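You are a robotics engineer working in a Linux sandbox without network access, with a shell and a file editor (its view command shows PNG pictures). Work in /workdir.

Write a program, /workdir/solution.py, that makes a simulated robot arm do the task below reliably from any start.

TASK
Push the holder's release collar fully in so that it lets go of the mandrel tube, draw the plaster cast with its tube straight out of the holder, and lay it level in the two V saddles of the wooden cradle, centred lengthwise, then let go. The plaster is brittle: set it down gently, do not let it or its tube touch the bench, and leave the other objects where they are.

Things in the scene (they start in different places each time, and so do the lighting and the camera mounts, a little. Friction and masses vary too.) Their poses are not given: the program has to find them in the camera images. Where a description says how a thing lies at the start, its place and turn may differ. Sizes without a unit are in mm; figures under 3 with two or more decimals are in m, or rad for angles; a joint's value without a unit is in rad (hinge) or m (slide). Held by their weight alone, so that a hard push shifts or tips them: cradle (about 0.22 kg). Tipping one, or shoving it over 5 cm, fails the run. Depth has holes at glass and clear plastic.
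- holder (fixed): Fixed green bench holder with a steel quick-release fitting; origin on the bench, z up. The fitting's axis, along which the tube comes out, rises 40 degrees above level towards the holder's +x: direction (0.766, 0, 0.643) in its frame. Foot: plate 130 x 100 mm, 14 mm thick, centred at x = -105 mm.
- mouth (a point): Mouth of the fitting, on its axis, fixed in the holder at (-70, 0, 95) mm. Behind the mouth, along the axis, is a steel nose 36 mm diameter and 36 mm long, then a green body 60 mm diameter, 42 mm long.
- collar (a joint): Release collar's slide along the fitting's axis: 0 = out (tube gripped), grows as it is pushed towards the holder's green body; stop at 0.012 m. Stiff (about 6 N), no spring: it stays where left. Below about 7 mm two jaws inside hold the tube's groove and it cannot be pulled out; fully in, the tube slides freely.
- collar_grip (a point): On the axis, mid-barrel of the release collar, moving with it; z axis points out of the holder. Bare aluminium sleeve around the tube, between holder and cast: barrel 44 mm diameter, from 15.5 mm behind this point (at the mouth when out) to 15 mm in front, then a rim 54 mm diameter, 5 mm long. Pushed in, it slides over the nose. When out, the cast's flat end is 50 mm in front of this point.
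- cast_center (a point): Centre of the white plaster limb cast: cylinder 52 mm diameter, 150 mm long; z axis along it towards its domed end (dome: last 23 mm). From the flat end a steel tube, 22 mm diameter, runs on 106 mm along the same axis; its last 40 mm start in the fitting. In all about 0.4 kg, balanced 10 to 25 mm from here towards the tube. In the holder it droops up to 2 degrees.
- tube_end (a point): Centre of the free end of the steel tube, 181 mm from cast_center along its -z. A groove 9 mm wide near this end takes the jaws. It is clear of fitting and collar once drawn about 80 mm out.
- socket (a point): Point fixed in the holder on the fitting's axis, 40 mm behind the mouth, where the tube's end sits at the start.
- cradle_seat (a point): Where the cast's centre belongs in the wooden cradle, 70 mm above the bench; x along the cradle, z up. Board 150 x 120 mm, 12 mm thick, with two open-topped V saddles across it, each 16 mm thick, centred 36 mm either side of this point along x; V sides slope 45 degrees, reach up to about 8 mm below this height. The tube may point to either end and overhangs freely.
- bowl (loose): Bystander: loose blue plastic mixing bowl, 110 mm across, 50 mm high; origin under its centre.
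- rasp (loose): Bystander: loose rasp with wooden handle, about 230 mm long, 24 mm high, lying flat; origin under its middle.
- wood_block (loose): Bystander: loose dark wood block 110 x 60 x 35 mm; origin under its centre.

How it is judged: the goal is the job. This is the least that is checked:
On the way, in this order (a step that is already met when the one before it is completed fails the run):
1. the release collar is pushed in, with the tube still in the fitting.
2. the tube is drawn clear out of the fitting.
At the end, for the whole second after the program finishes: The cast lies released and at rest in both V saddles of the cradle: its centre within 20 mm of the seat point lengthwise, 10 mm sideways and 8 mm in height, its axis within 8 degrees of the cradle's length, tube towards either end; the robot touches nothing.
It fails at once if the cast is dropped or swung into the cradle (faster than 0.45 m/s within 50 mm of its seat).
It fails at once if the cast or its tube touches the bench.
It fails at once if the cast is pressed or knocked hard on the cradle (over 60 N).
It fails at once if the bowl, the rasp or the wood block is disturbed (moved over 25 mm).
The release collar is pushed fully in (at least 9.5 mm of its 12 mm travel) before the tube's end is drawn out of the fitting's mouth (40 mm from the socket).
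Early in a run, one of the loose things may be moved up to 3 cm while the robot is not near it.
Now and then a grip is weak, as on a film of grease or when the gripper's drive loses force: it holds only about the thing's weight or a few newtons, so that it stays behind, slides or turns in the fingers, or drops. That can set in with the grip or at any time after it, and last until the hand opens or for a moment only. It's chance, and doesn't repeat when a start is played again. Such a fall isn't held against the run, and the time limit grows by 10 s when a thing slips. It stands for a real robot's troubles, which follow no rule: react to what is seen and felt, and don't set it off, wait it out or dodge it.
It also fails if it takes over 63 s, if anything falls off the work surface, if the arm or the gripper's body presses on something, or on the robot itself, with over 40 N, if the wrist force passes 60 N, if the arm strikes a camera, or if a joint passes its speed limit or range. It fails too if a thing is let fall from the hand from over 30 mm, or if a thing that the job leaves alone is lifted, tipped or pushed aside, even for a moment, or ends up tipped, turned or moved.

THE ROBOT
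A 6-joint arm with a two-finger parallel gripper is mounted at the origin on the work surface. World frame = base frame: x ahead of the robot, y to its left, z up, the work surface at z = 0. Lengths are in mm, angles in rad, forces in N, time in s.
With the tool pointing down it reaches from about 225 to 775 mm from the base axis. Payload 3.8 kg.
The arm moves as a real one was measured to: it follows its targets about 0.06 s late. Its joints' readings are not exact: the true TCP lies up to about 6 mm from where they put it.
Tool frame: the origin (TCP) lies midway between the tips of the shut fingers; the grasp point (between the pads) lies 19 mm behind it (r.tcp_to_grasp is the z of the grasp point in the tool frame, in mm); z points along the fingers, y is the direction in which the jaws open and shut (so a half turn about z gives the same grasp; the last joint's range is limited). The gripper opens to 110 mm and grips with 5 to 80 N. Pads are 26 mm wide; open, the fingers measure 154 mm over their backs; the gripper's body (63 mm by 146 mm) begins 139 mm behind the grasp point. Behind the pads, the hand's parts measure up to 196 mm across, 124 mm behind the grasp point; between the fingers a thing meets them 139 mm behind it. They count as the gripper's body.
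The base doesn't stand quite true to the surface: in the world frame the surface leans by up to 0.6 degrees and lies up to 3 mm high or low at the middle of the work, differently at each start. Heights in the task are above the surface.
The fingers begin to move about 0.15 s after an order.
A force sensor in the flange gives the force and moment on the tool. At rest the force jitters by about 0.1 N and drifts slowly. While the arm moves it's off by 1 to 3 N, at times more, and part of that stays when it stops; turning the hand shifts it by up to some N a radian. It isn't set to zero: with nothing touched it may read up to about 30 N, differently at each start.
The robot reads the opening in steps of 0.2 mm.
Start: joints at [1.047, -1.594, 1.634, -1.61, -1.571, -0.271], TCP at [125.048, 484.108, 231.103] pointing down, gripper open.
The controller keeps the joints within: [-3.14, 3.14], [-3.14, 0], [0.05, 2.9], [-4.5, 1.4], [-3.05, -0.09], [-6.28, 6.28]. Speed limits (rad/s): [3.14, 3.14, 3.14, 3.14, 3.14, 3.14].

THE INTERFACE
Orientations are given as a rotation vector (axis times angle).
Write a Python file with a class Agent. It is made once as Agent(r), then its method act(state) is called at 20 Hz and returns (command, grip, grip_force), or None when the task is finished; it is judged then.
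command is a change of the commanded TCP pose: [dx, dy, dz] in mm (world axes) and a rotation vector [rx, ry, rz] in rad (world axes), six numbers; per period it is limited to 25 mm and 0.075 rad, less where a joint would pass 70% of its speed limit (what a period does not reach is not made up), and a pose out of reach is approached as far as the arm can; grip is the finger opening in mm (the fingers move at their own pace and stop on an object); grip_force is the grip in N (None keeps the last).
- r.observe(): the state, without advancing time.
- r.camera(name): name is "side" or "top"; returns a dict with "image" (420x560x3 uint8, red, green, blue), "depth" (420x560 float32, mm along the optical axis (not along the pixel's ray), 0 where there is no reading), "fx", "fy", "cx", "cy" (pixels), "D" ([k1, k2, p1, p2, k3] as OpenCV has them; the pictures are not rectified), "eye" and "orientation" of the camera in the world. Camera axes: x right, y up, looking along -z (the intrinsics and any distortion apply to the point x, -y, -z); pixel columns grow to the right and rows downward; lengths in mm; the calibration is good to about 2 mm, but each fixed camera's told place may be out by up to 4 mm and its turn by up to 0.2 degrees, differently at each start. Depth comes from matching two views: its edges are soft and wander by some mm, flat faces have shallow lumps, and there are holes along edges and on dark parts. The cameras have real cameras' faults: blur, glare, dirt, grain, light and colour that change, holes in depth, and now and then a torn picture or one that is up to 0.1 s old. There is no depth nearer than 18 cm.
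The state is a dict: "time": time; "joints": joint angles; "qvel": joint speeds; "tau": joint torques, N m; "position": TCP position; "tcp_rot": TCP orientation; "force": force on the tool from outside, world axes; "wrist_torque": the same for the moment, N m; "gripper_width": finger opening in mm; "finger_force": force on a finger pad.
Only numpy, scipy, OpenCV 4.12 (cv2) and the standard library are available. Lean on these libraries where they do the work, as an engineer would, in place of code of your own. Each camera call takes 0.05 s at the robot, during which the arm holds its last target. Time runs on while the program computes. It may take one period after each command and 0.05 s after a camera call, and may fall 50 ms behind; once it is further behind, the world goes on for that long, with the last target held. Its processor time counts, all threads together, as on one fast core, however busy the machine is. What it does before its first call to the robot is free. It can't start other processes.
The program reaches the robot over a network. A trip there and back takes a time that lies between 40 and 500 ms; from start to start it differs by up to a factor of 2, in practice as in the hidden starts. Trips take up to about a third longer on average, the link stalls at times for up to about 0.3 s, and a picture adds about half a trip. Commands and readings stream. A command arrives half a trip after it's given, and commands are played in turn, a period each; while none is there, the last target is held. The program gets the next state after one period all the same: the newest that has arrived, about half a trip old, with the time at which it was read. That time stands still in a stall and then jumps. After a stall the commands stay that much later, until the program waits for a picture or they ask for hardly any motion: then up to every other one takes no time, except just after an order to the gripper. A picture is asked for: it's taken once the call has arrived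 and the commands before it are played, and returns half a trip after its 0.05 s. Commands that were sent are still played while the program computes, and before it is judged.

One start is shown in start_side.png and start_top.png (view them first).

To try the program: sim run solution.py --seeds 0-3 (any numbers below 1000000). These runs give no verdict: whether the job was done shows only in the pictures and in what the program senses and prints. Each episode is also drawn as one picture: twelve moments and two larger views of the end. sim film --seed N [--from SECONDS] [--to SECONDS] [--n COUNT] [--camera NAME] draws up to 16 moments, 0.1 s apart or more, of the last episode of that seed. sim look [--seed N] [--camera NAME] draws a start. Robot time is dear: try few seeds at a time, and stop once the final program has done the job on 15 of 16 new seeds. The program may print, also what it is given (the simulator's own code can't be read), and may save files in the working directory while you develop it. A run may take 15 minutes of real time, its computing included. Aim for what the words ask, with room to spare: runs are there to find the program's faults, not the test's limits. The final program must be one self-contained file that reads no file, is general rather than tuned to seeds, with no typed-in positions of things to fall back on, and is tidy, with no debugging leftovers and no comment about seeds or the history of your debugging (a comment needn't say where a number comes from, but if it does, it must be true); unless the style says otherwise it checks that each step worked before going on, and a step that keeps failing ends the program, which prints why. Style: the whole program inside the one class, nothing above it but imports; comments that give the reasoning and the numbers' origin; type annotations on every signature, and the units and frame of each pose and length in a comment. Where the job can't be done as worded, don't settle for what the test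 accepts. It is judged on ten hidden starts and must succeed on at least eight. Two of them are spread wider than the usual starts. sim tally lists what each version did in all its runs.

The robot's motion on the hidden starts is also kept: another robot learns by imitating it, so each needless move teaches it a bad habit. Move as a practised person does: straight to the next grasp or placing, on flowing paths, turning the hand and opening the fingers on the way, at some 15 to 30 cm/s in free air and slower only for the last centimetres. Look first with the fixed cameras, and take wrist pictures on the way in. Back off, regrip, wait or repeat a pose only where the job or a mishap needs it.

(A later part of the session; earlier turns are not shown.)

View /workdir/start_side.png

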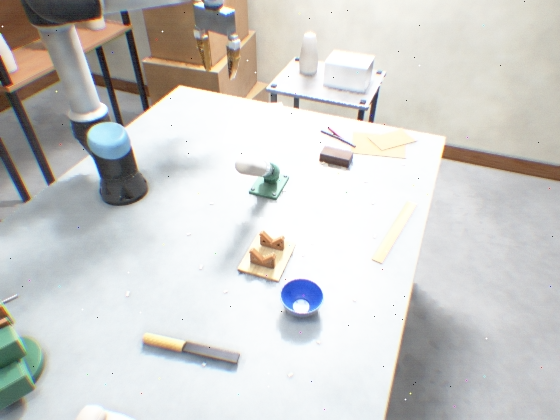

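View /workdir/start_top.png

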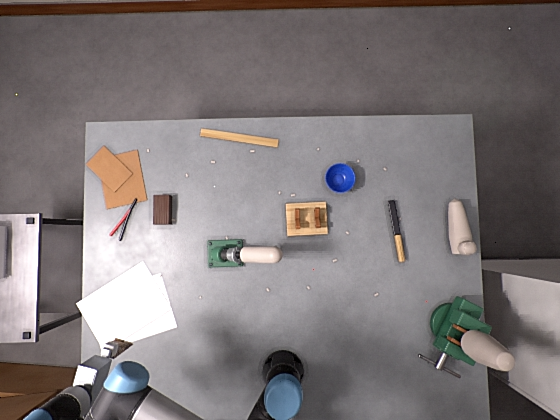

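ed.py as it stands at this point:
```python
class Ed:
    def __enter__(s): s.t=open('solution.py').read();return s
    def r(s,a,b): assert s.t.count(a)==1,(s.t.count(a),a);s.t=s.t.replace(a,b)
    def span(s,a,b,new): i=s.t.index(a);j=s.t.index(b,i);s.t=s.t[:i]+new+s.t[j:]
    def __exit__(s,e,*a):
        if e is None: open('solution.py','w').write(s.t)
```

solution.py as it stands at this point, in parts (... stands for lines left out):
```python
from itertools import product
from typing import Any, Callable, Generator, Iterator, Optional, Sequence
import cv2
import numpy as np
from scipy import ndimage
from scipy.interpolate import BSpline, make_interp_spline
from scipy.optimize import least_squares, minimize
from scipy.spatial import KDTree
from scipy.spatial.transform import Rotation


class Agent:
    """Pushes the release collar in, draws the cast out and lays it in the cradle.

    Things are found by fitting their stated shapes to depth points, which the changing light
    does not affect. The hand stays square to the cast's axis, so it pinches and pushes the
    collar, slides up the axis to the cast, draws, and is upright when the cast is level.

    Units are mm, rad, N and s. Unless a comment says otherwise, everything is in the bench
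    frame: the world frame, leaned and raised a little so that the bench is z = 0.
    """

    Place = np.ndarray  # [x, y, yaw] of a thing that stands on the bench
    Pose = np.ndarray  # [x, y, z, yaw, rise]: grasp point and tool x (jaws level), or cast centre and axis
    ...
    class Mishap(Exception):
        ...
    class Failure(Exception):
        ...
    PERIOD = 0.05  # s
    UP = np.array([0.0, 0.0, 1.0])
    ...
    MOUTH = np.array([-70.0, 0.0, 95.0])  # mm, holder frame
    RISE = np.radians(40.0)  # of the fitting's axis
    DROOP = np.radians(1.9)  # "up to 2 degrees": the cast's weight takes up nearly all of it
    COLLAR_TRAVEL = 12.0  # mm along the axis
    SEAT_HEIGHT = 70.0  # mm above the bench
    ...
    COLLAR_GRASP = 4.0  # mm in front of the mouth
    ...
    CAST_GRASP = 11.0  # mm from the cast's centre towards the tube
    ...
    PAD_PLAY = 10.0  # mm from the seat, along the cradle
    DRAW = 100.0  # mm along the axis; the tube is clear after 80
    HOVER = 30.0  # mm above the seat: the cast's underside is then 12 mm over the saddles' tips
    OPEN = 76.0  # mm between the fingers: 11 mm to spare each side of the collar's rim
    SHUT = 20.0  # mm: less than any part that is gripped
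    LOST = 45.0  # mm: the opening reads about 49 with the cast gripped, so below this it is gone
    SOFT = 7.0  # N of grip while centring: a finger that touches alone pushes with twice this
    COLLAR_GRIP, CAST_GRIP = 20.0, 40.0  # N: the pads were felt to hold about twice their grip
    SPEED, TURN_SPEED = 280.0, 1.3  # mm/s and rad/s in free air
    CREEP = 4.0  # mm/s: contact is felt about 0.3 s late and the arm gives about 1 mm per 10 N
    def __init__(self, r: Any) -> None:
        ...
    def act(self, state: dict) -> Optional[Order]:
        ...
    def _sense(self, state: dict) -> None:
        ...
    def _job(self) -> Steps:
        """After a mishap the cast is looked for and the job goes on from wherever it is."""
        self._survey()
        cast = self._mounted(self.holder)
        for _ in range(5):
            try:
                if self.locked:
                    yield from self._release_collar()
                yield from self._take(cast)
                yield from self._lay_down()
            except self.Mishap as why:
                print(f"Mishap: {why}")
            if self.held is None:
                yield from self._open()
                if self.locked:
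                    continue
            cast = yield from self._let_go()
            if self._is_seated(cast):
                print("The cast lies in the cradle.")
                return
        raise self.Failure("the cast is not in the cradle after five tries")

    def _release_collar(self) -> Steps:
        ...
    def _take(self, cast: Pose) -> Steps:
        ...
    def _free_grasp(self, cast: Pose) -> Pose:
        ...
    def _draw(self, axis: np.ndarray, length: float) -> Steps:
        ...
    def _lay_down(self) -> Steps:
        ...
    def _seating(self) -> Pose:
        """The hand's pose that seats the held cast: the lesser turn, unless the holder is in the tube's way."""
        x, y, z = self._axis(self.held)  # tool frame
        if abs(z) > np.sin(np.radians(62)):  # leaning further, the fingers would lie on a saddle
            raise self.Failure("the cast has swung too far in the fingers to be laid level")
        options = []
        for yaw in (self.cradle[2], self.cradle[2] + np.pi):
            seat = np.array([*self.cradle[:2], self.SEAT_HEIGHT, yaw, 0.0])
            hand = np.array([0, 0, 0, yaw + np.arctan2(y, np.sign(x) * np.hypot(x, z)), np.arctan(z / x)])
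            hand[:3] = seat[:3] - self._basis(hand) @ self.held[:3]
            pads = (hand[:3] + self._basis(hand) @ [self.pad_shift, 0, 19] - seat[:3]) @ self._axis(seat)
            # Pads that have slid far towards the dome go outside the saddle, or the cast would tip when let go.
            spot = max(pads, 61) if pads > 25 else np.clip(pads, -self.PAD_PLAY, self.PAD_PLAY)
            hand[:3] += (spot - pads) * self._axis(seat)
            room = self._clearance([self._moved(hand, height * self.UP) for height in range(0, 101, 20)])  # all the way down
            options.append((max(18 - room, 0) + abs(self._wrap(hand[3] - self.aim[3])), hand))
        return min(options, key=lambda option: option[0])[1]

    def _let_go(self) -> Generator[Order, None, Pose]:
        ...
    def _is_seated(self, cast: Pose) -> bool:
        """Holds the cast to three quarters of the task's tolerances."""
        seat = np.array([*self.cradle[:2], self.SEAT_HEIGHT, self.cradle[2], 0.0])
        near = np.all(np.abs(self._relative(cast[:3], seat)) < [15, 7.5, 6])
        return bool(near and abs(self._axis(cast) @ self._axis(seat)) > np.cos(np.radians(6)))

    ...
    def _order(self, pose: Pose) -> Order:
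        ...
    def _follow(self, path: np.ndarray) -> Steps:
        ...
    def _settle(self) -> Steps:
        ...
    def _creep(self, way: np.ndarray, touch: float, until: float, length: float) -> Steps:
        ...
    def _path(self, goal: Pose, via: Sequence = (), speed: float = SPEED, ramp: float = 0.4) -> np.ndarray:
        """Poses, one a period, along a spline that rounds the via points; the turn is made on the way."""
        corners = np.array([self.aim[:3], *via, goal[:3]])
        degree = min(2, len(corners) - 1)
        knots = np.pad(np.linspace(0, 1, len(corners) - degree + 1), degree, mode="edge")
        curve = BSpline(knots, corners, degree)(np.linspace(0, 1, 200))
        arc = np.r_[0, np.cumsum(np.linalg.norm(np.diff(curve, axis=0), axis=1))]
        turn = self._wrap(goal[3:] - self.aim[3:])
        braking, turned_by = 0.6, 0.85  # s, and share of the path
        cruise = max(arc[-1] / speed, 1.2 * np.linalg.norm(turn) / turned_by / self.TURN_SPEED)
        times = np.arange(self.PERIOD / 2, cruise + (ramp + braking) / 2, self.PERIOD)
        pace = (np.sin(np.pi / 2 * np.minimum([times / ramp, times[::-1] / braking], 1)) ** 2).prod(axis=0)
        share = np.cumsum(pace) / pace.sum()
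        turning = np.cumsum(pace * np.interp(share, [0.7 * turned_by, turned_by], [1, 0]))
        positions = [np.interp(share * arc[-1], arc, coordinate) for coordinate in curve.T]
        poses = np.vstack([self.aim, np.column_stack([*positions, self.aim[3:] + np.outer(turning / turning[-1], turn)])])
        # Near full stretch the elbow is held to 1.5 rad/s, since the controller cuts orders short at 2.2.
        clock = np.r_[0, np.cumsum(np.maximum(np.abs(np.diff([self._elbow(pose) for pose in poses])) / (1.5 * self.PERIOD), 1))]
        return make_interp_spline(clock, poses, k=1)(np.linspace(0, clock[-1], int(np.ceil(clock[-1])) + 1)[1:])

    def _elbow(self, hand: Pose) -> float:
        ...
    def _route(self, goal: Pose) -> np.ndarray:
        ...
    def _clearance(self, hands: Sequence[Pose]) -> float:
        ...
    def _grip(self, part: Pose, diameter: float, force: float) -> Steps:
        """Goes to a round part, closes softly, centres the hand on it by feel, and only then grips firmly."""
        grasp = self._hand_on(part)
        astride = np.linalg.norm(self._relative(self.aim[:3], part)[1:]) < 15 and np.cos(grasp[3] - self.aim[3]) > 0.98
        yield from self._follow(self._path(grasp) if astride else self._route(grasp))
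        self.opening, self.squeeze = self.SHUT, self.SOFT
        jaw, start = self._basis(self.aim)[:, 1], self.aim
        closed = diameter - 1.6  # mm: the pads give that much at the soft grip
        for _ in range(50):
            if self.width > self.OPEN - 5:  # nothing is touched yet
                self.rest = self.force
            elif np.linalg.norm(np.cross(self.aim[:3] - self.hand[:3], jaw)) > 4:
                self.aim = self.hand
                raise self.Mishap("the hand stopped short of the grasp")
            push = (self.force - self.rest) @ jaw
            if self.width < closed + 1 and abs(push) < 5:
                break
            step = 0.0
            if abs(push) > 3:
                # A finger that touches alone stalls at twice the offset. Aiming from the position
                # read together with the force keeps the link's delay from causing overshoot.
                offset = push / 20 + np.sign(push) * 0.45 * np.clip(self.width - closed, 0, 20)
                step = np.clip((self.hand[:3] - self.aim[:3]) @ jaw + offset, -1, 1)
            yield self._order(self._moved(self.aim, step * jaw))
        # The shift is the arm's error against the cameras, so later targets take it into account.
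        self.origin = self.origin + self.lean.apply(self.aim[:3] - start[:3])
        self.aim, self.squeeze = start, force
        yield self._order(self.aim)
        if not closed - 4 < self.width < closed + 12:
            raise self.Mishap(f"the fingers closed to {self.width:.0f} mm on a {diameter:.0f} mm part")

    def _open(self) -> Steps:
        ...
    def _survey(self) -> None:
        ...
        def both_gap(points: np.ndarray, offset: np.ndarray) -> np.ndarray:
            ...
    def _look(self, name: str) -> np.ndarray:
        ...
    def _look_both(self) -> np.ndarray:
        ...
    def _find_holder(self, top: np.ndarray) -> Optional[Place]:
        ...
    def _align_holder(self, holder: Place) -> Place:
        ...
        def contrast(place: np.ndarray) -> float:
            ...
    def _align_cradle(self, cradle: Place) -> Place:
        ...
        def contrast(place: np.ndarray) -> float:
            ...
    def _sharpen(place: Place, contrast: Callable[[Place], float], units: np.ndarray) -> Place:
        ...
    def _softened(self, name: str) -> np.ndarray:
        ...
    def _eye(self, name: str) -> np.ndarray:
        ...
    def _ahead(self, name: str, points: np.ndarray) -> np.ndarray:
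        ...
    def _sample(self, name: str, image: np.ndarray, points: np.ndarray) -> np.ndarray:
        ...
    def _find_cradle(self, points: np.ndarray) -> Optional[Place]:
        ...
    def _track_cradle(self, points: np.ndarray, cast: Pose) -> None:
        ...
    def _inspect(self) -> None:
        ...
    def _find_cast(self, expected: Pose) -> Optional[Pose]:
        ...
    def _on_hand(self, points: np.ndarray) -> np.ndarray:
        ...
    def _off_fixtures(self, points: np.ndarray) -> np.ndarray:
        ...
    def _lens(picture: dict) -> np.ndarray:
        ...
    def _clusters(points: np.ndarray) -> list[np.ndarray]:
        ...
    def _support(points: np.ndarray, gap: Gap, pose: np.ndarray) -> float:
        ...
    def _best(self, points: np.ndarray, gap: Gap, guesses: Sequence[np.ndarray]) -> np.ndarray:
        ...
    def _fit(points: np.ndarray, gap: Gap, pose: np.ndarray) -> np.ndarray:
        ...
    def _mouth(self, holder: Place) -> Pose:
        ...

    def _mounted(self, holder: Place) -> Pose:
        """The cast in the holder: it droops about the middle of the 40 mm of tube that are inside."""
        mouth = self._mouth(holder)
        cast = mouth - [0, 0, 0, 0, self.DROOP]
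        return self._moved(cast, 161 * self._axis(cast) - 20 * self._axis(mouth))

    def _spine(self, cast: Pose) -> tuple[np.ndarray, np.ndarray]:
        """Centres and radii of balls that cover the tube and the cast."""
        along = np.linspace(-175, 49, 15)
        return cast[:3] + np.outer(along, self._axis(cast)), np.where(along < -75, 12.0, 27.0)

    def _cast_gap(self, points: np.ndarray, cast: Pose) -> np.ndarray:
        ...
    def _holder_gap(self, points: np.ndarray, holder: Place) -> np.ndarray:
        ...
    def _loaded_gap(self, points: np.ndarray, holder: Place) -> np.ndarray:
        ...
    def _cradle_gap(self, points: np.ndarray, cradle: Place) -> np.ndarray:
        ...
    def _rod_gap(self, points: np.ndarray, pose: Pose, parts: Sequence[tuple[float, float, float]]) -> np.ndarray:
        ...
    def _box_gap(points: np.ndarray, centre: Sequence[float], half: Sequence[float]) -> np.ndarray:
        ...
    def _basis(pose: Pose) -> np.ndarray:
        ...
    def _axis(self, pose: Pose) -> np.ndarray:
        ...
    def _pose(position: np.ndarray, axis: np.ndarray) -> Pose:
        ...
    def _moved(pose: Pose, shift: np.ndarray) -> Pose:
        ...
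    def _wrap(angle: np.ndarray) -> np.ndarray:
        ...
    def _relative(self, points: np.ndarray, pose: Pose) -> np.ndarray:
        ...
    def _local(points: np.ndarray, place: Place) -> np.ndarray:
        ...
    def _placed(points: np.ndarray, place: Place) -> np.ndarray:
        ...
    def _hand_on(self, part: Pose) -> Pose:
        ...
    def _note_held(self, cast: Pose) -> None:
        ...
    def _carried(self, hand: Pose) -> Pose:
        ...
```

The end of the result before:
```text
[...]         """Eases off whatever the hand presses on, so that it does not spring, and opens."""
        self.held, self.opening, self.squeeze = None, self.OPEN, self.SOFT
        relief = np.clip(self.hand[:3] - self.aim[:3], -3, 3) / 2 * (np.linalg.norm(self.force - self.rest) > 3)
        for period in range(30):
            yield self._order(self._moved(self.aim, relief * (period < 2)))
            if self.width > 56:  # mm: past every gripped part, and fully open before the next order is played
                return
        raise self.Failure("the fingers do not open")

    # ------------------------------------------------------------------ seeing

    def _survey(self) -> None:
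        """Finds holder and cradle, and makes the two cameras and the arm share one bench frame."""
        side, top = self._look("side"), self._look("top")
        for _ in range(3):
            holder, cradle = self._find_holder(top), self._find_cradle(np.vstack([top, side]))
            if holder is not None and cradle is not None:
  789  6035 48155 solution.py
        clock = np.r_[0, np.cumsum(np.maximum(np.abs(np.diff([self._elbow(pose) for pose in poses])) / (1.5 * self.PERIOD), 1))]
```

```bash
cd /workdir; python3 - <<'E'
from ed import Ed
with Ed() as e:
    e.r("self.width < closed + 1 and","self.width < diameter - 0.3 and")
    e.r('''        clock = np.r_[0, np.cumsum(np.maximum(np.abs(np.diff([self._elbow(pose) for pose in poses])) / (1.5 * self.PERIOD), 1))]
''','''        bending = np.abs(np.diff([self._elbow(pose) for pose in poses])) / self.PERIOD
        clock = np.r_[0, np.cumsum(np.maximum(bending / 1.5, 1))]  # periods
''')
    e.r('''                print("The cast lies in the cradle.")
''','''                along, aside, below = np.abs(self._relative(cast[:3], self._seat()))
                print(f"The cast lies in the cradle, off by {along:.0f} mm along, {aside:.0f} across, {below:.0f} in height.")
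''')
    e.r('''        seat = np.array([*self.cradle[:2], self.SEAT_HEIGHT, self.cradle[2], 0.0])
''','        seat = self._seat()\n')
    e.r('''        for yaw in (self.cradle[2], self.cradle[2] + np.pi):
            seat = np.array([*self.cradle[:2], self.SEAT_HEIGHT, yaw, 0.0])
            hand = np.array([0, 0, 0, yaw +''','''        for seat in (self._seat(), self._seat() + [0, 0, 0, np.pi, 0]):
            hand = np.array([0, 0, 0, seat[3] +''')
    e.r('''    def _spine(''','''    def _seat(self) -> Pose:
        """The cast in the cradle, its dome towards the cradle's +x."""
        return np.array([*self.cradle[:2], self.SEAT_HEIGHT, self.cradle[2], 0.0])

    def _spine(''')
    e.r('''    does not affect. The hand stays square to the cast's axis, so it pinches and pushes the
    collar, slides up the axis to the cast, draws, and is upright when the cast is level.
''','''    does not affect, and are then lined up with their edges in colour. Reach permitting, the
    hand stays square to the cast's axis: it pinches and pushes the collar, slides up the axis
    to the cast, draws, and is upright when the cast is level.
''')
E
sim run solution.py --seeds 1000-1015 | grep -v -e drawn -e printed | sed 's/(forces smoothed.*limit)//'
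python3 - <<'E'
import cv2,glob,numpy as np
T=[cv2.imread(sorted(glob.glob(f'/workdir/pics/film_*_{s}.png'))[-1])[820:1040,780:1060] for s in range(1000,1016)]
T=[cv2.resize(t,None,fx=1.7,fy=1.7,interpolation=2) for t in T]
cv2.imwrite('/workdir/pics/t.png',np.vstack([np.hstack(T[i:i+4]) for i in range(0,16,4)]))
E
```

View /workdir/pics/t.png

```text
seed 1000: ran (17.87 s, 0.68 s of it while the program computed)
  peaks : {'wrist_N': 16.06, 'joint_speed': 0.3}
    The cast lies in the cradle, off by 1 mm along, 3 across, 0 in height.
seed 1001: ran (19.57 s, 0.64 s of it while the program computed)
  peaks : {'wrist_N': 15.53, 'joint_speed': 0.24}
    The cast lies in the cradle, off by 2 mm along, 1 across, 2 in height.
seed 1002: ran (21.73 s, 0.86 s of it while the program computed)
  peaks : {'wrist_N': 15.98, 'joint_speed': 0.27}
    Mishap: the cast slipped out of the fingers
    The cast lies in the cradle, off by 4 mm along, 1 across, 2 in height.
seed 1003: ran (18.48 s, 0.53 s of it while the program computed)
  peaks : {'wrist_N': 14.8, 'joint_speed': 0.25}
    The cast lies in the cradle, off by 2 mm along, 1 across, 1 in height.
seed 1004: ran (20.67 s, 0.54 s of it while the program computed)
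  peaks : {'wrist_N': 15.1, 'joint_speed': 0.24}
    The cast lies in the cradle, off by 3 mm along, 1 across, 1 in height.
seed 1005: ran (17.42 s, 0.52 s of it while the program computed)
  peaks : {'wrist_N': 14.77, 'joint_speed': 0.27}
    The cast lies in the cradle, off by 1 mm along, 2 across, 3 in height.
seed 1006: ran (16.82 s, 0.42 s of it while the program computed)
  peaks : {'wrist_N': 15.02, 'joint_speed': 0.38}
    The cast lies in the cradle, off by 1 mm along, 0 across, 1 in height.
seed 1007: ran (16.53 s, 0.52 s of it while the program computed)
  peaks : {'wrist_N': 14.77, 'joint_speed': 0.34}
    The cast lies in the cradle, off by 0 mm along, 2 across, 1 in height.
seed 1008: ran (16.07 s, 0.67 s of it while the program computed)
  peaks : {'wrist_N': 12.96, 'joint_speed': 0.34}
    The cast lies in the cradle, off by 2 mm along, 2 across, 1 in height.
seed 1009: ran (16.19 s, 0.44 s of it while the program computed)
  peaks : {'wrist_N': 14.67, 'joint_speed': 0.24}
    The cast lies in the cradle, off by 1 mm along, 1 across, 1 in height.
seed 1010: ran (25.02 s, 0.72 s of it while the program computed)
  peaks : {'wrist_N': 16.8, 'joint_speed': 0.54}
    Mishap: the cast slipped out of the fingers
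    The cast lies in the cradle, off by 9 mm along, 1 across, 1 in height.
seed 1011: ran (17.87 s, 0.52 s of it while the program computed)
  peaks : {'wrist_N': 15.42, 'joint_speed': 0.4}
    The cast lies in the cradle, off by 0 mm along, 1 across, 1 in height.
seed 1012: ran (20.43 s, 0.43 s of it while the program computed)
  peaks : {'wrist_N': 13.79, 'joint_speed': 0.49}
    The cast lies in the cradle, off by 1 mm along, 0 across, 0 in height.
seed 1013: ran (18.37 s, 0.55 s of it while the program computed)
  peaks : {'wrist_N': 15.77, 'joint_speed': 0.42}
    The cast lies in the cradle, off by 1 mm along, 2 across, 1 in height.
seed 1014: ran (26.1 s, 1.09 s of it while the program computed)
  peaks : {'wrist_N': 15.02, 'joint_speed': 0.33}
    Mishap: the cast slipped out of the fingers
    The cast lies in the cradle, off by 4 mm along, 0 across, 1 in height.
seed 1015: ran (19.84 s, 0.5 s of it while the program computed)
  peaks : {'wrist_N': 14.9, 'joint_speed': 0.52}
    The cast lies in the cradle, off by 6 mm along, 1 across, 2 in height.
16 run
```

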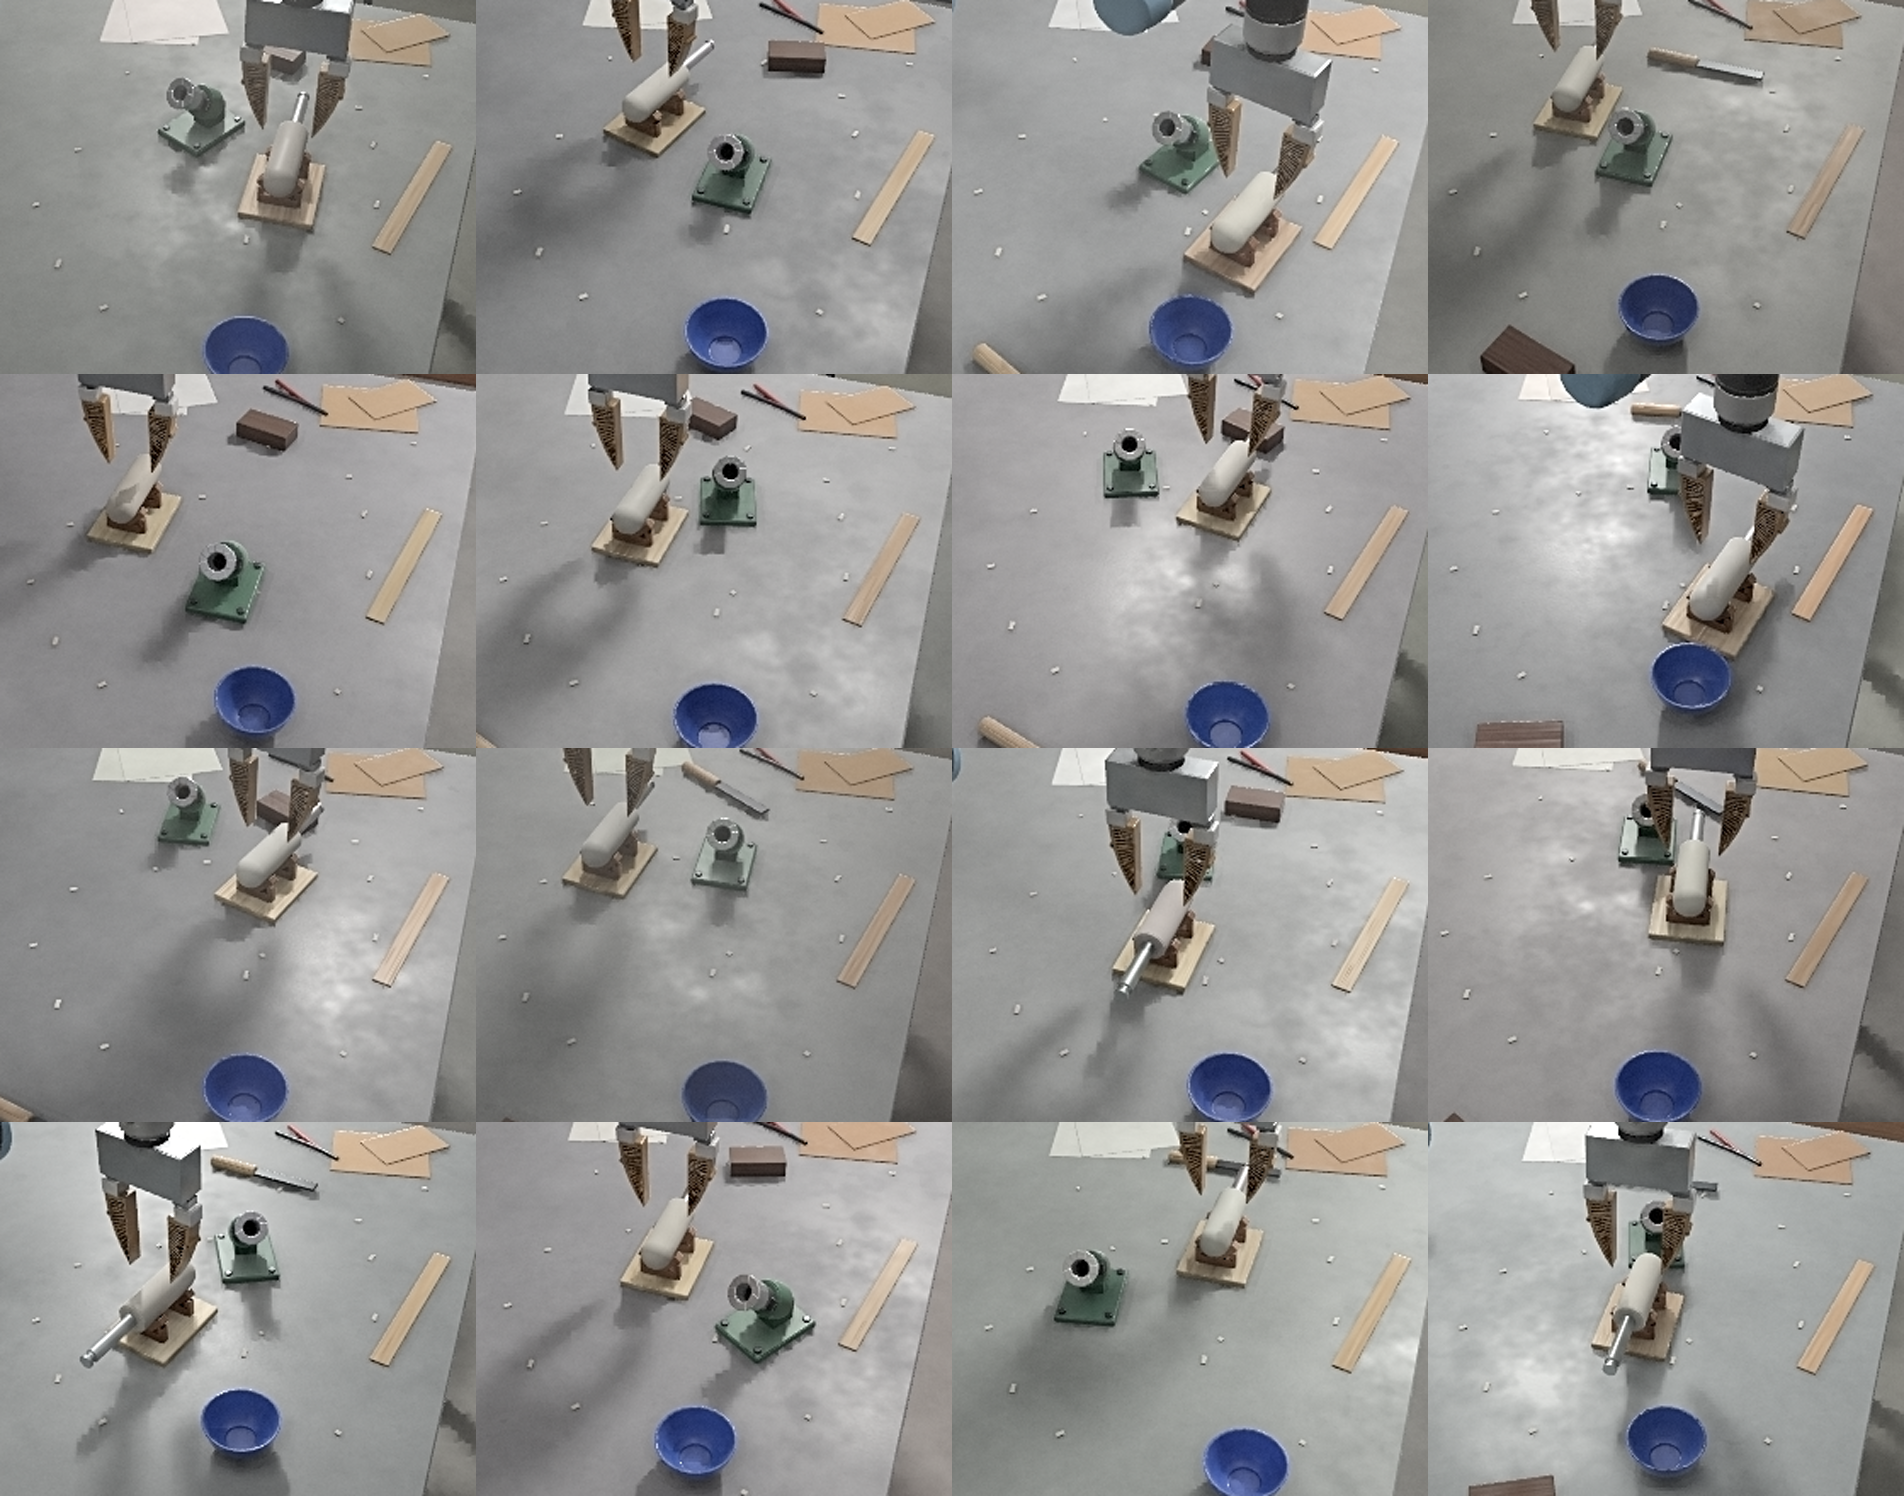

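```bash
cd /workdir; for s in 1002 1010 1014; do sim film --seed $s --from 7.5 --to 18 --n 16 --camera side; cp "$(ls -t pics/*.png | head -1)" /tmp/f$s.png; done; sim tally | tail -8
```

View /tmp/f1002.png

View /tmp/f1010.png

View /tmp/f1014.png

```text
picture: /workdir/pics/part_0_1002.png
picture: /workdir/pics/part_1_1010.png
picture: /workdir/pics/part_2_1014.png
version 7, dev_13.py: 1 runs, on seeds 13; peak wrist force 26 N, highest fall 94 mm, largest shift of a thing to be left alone 0 mm
version 8, dev_11.py: 1 runs, on seeds 11; peak wrist force 16 N, highest fall 0 mm, largest shift of a thing to be left alone 0 mm
version 9, dev_12.py: 1 runs, on seeds 12; peak wrist force 18 N, highest fall 0 mm, largest shift of a thing to be left alone 0 mm
version 10, dev_14.py: 1 runs, on seeds 14; peak wrist force 15 N, highest fall 95 mm, largest shift of a thing to be left alone 1 mm
version 11, dev_15.py: 1 runs, on seeds 15; peak wrist force 16 N, highest fall 38 mm, largest shift of a thing to be left alone 0 mm
version 12, dev_11.py: 1 runs, on seeds 11; peak wrist force 16 N, highest fall 0 mm, largest shift of a thing to be left alone 0 mm
version 13, dev.py: 10 runs, on seeds 14-23; peak wrist force 17 N, highest fall 0 mm, largest shift of a thing to be left alone 0 mm
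version 14, solution.py as it stands: 16 runs, on seeds 1000-1015; peak wrist force 17 N, highest fall 0 mm, largest shift of a thing to be left alone 0 mm
```

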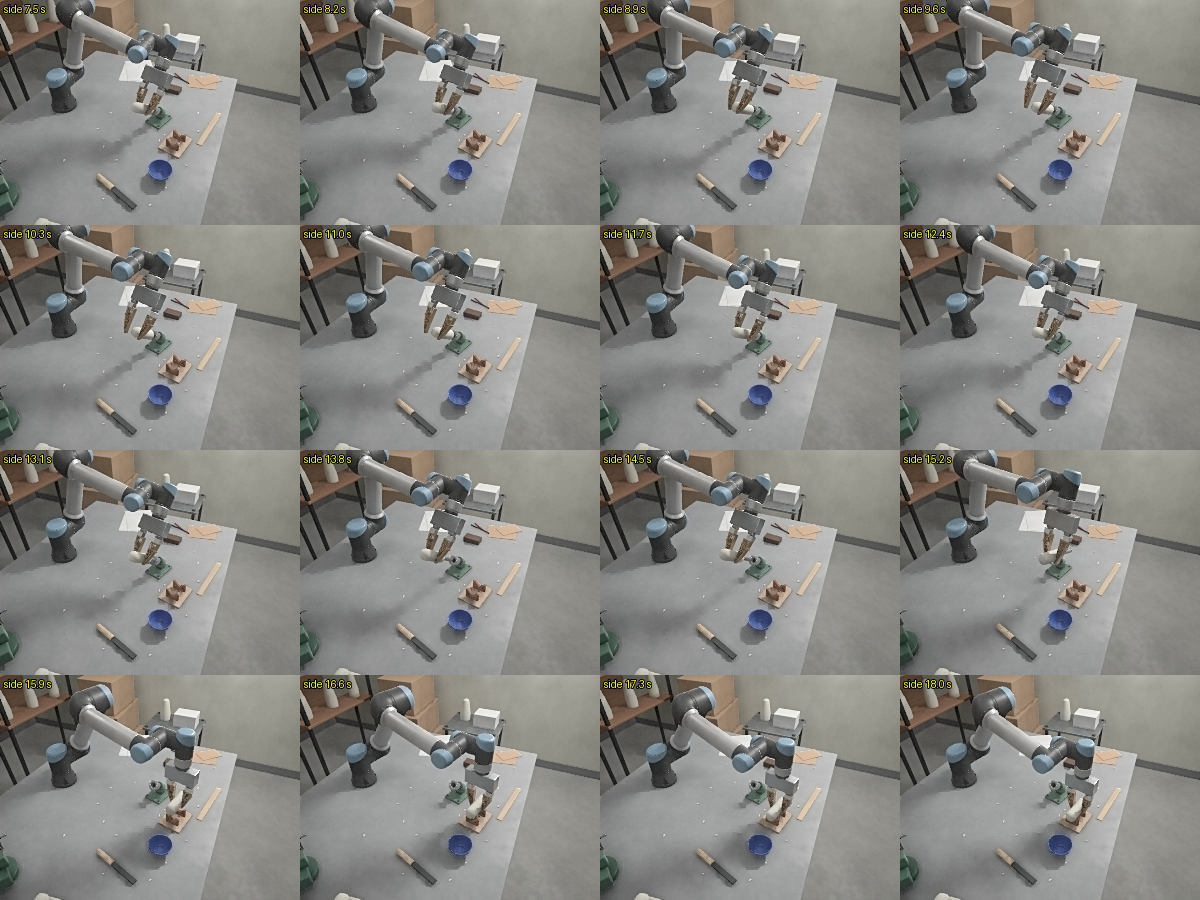

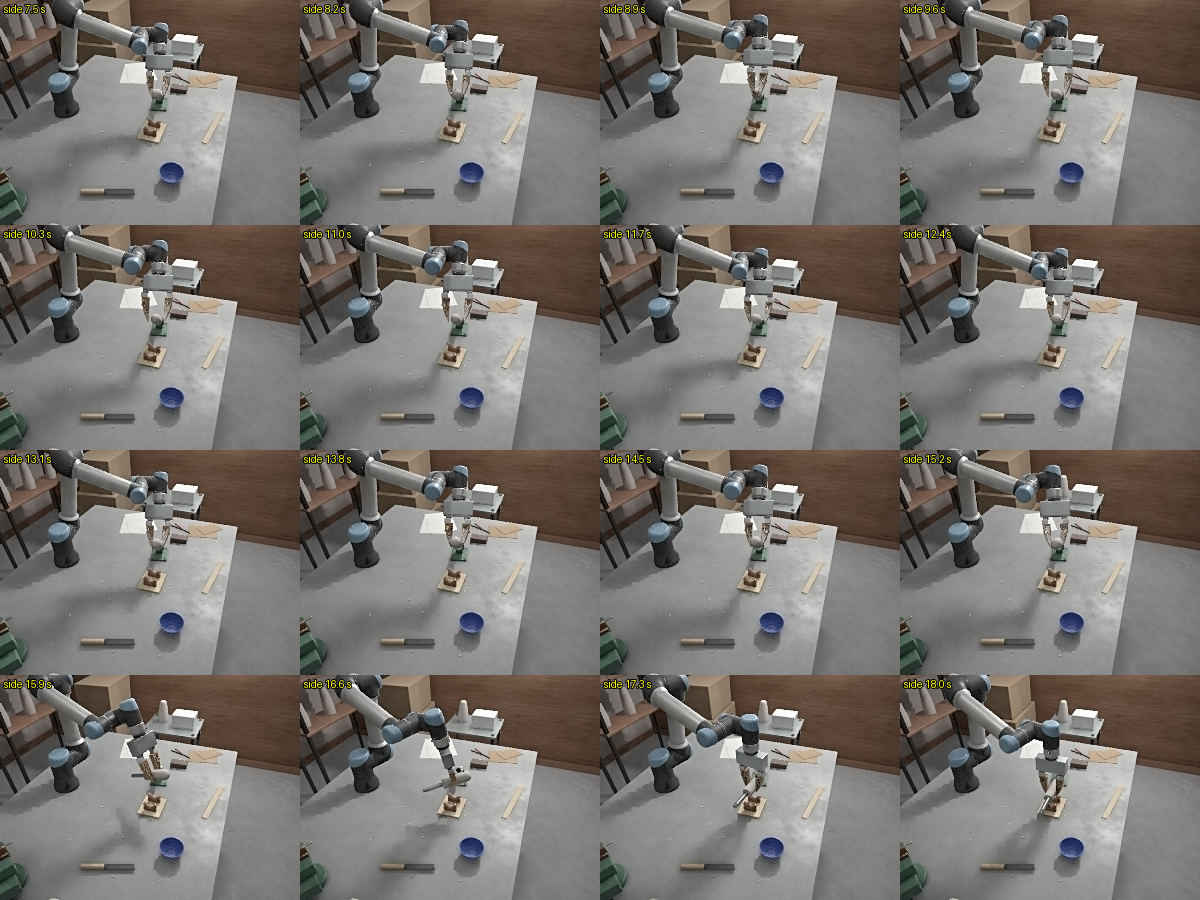

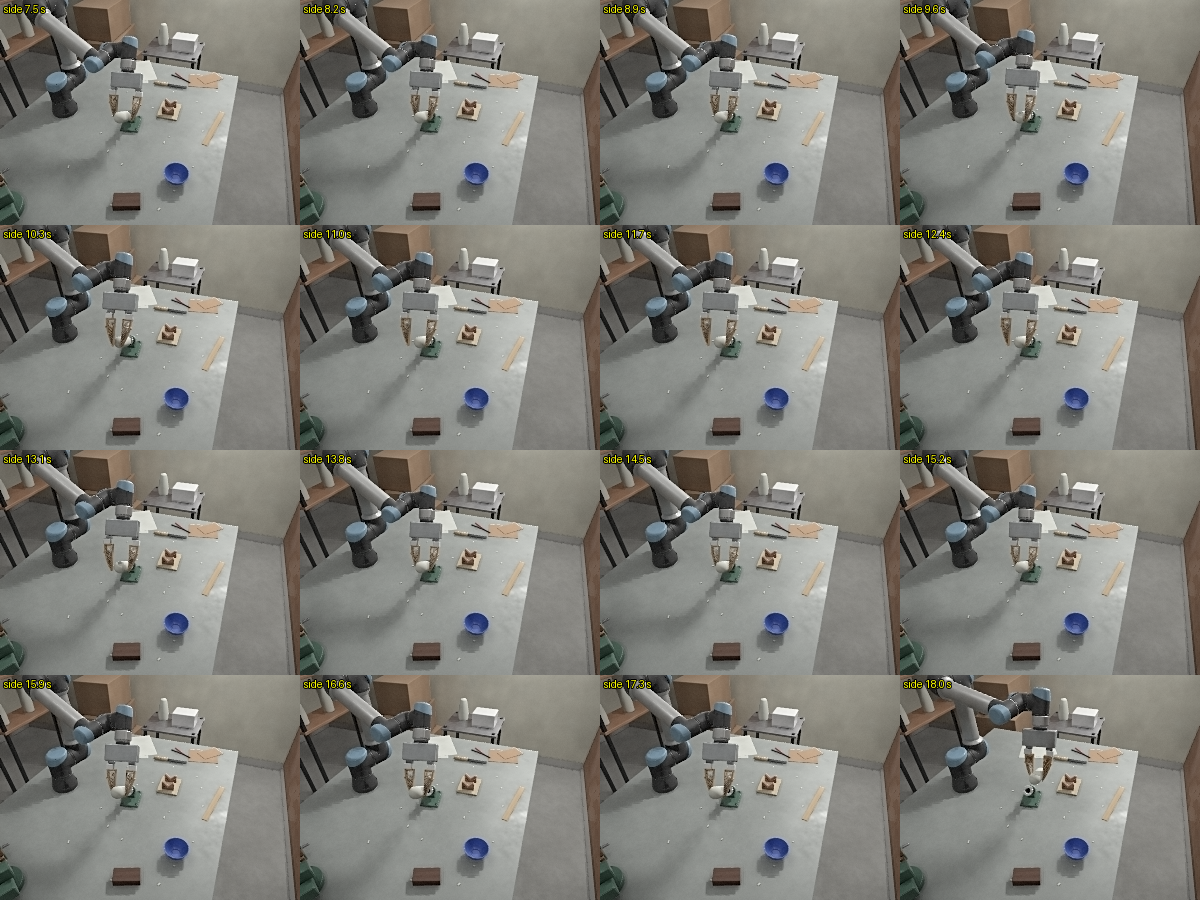

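```bash
cd /workdir; mkdir -p /tmp/scratch; for f in *.py *.sh data __pycache__; do [ "$f" != solution.py ] && [ -e "$f" ] && mv "$f" /tmp/scratch/; done; ls; grep -n -i -E 'seed|pickle|dbg|debug| open\(' solution.py; sim tally | cut -c1-190
```

```text
pics
solution.py
start_side.png
start_top.png
versions 1-2: 9 runs
version 3, dev.py: 4 runs, on seeds 0-3; peak wrist force 21 N, highest fall 0 mm, largest shift of a thing to be left alone 0 mm
version 4, dev.py: 8 runs, on seeds 4-11; peak wrist force 28 N, highest fall 0 mm, largest shift of a thing to be left alone 0 mm
version 5, dev_11.py: 1 runs, on seeds 11; peak wrist force 44 N, highest fall 0 mm, largest shift of a thing to be left alone 0 mm
version 6, dev_12.py: 1 runs, on seeds 12; peak wrist force 16 N, highest fall 0 mm, largest shift of a thing to be left alone 0 mm
version 7, dev_13.py: 1 runs, on seeds 13; peak wrist force 26 N, highest fall 94 mm, largest shift of a thing to be left alone 0 mm
version 8, dev_11.py: 1 runs, on seeds 11; peak wrist force 16 N, highest fall 0 mm, largest shift of a thing to be left alone 0 mm
version 9, dev_12.py: 1 runs, on seeds 12; peak wrist force 18 N, highest fall 0 mm, largest shift of a thing to be left alone 0 mm
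version 10, dev_14.py: 1 runs, on seeds 14; peak wrist force 15 N, highest fall 95 mm, largest shift of a thing to be left alone 1 mm
version 11, dev_15.py: 1 runs, on seeds 15; peak wrist force 16 N, highest fall 38 mm, largest shift of a thing to be left alone 0 mm
version 12, dev_11.py: 1 runs, on seeds 11; peak wrist force 16 N, highest fall 0 mm, largest shift of a thing to be left alone 0 mm
version 13, dev.py: 10 runs, on seeds 14-23; peak wrist force 17 N, highest fall 0 mm, largest shift of a thing to be left alone 0 mm
version 14, solution.py as it stands: 16 runs, on seeds 1000-1015; peak wrist force 17 N, highest fall 0 mm, largest shift of a thing to be left alone 0 mm
```

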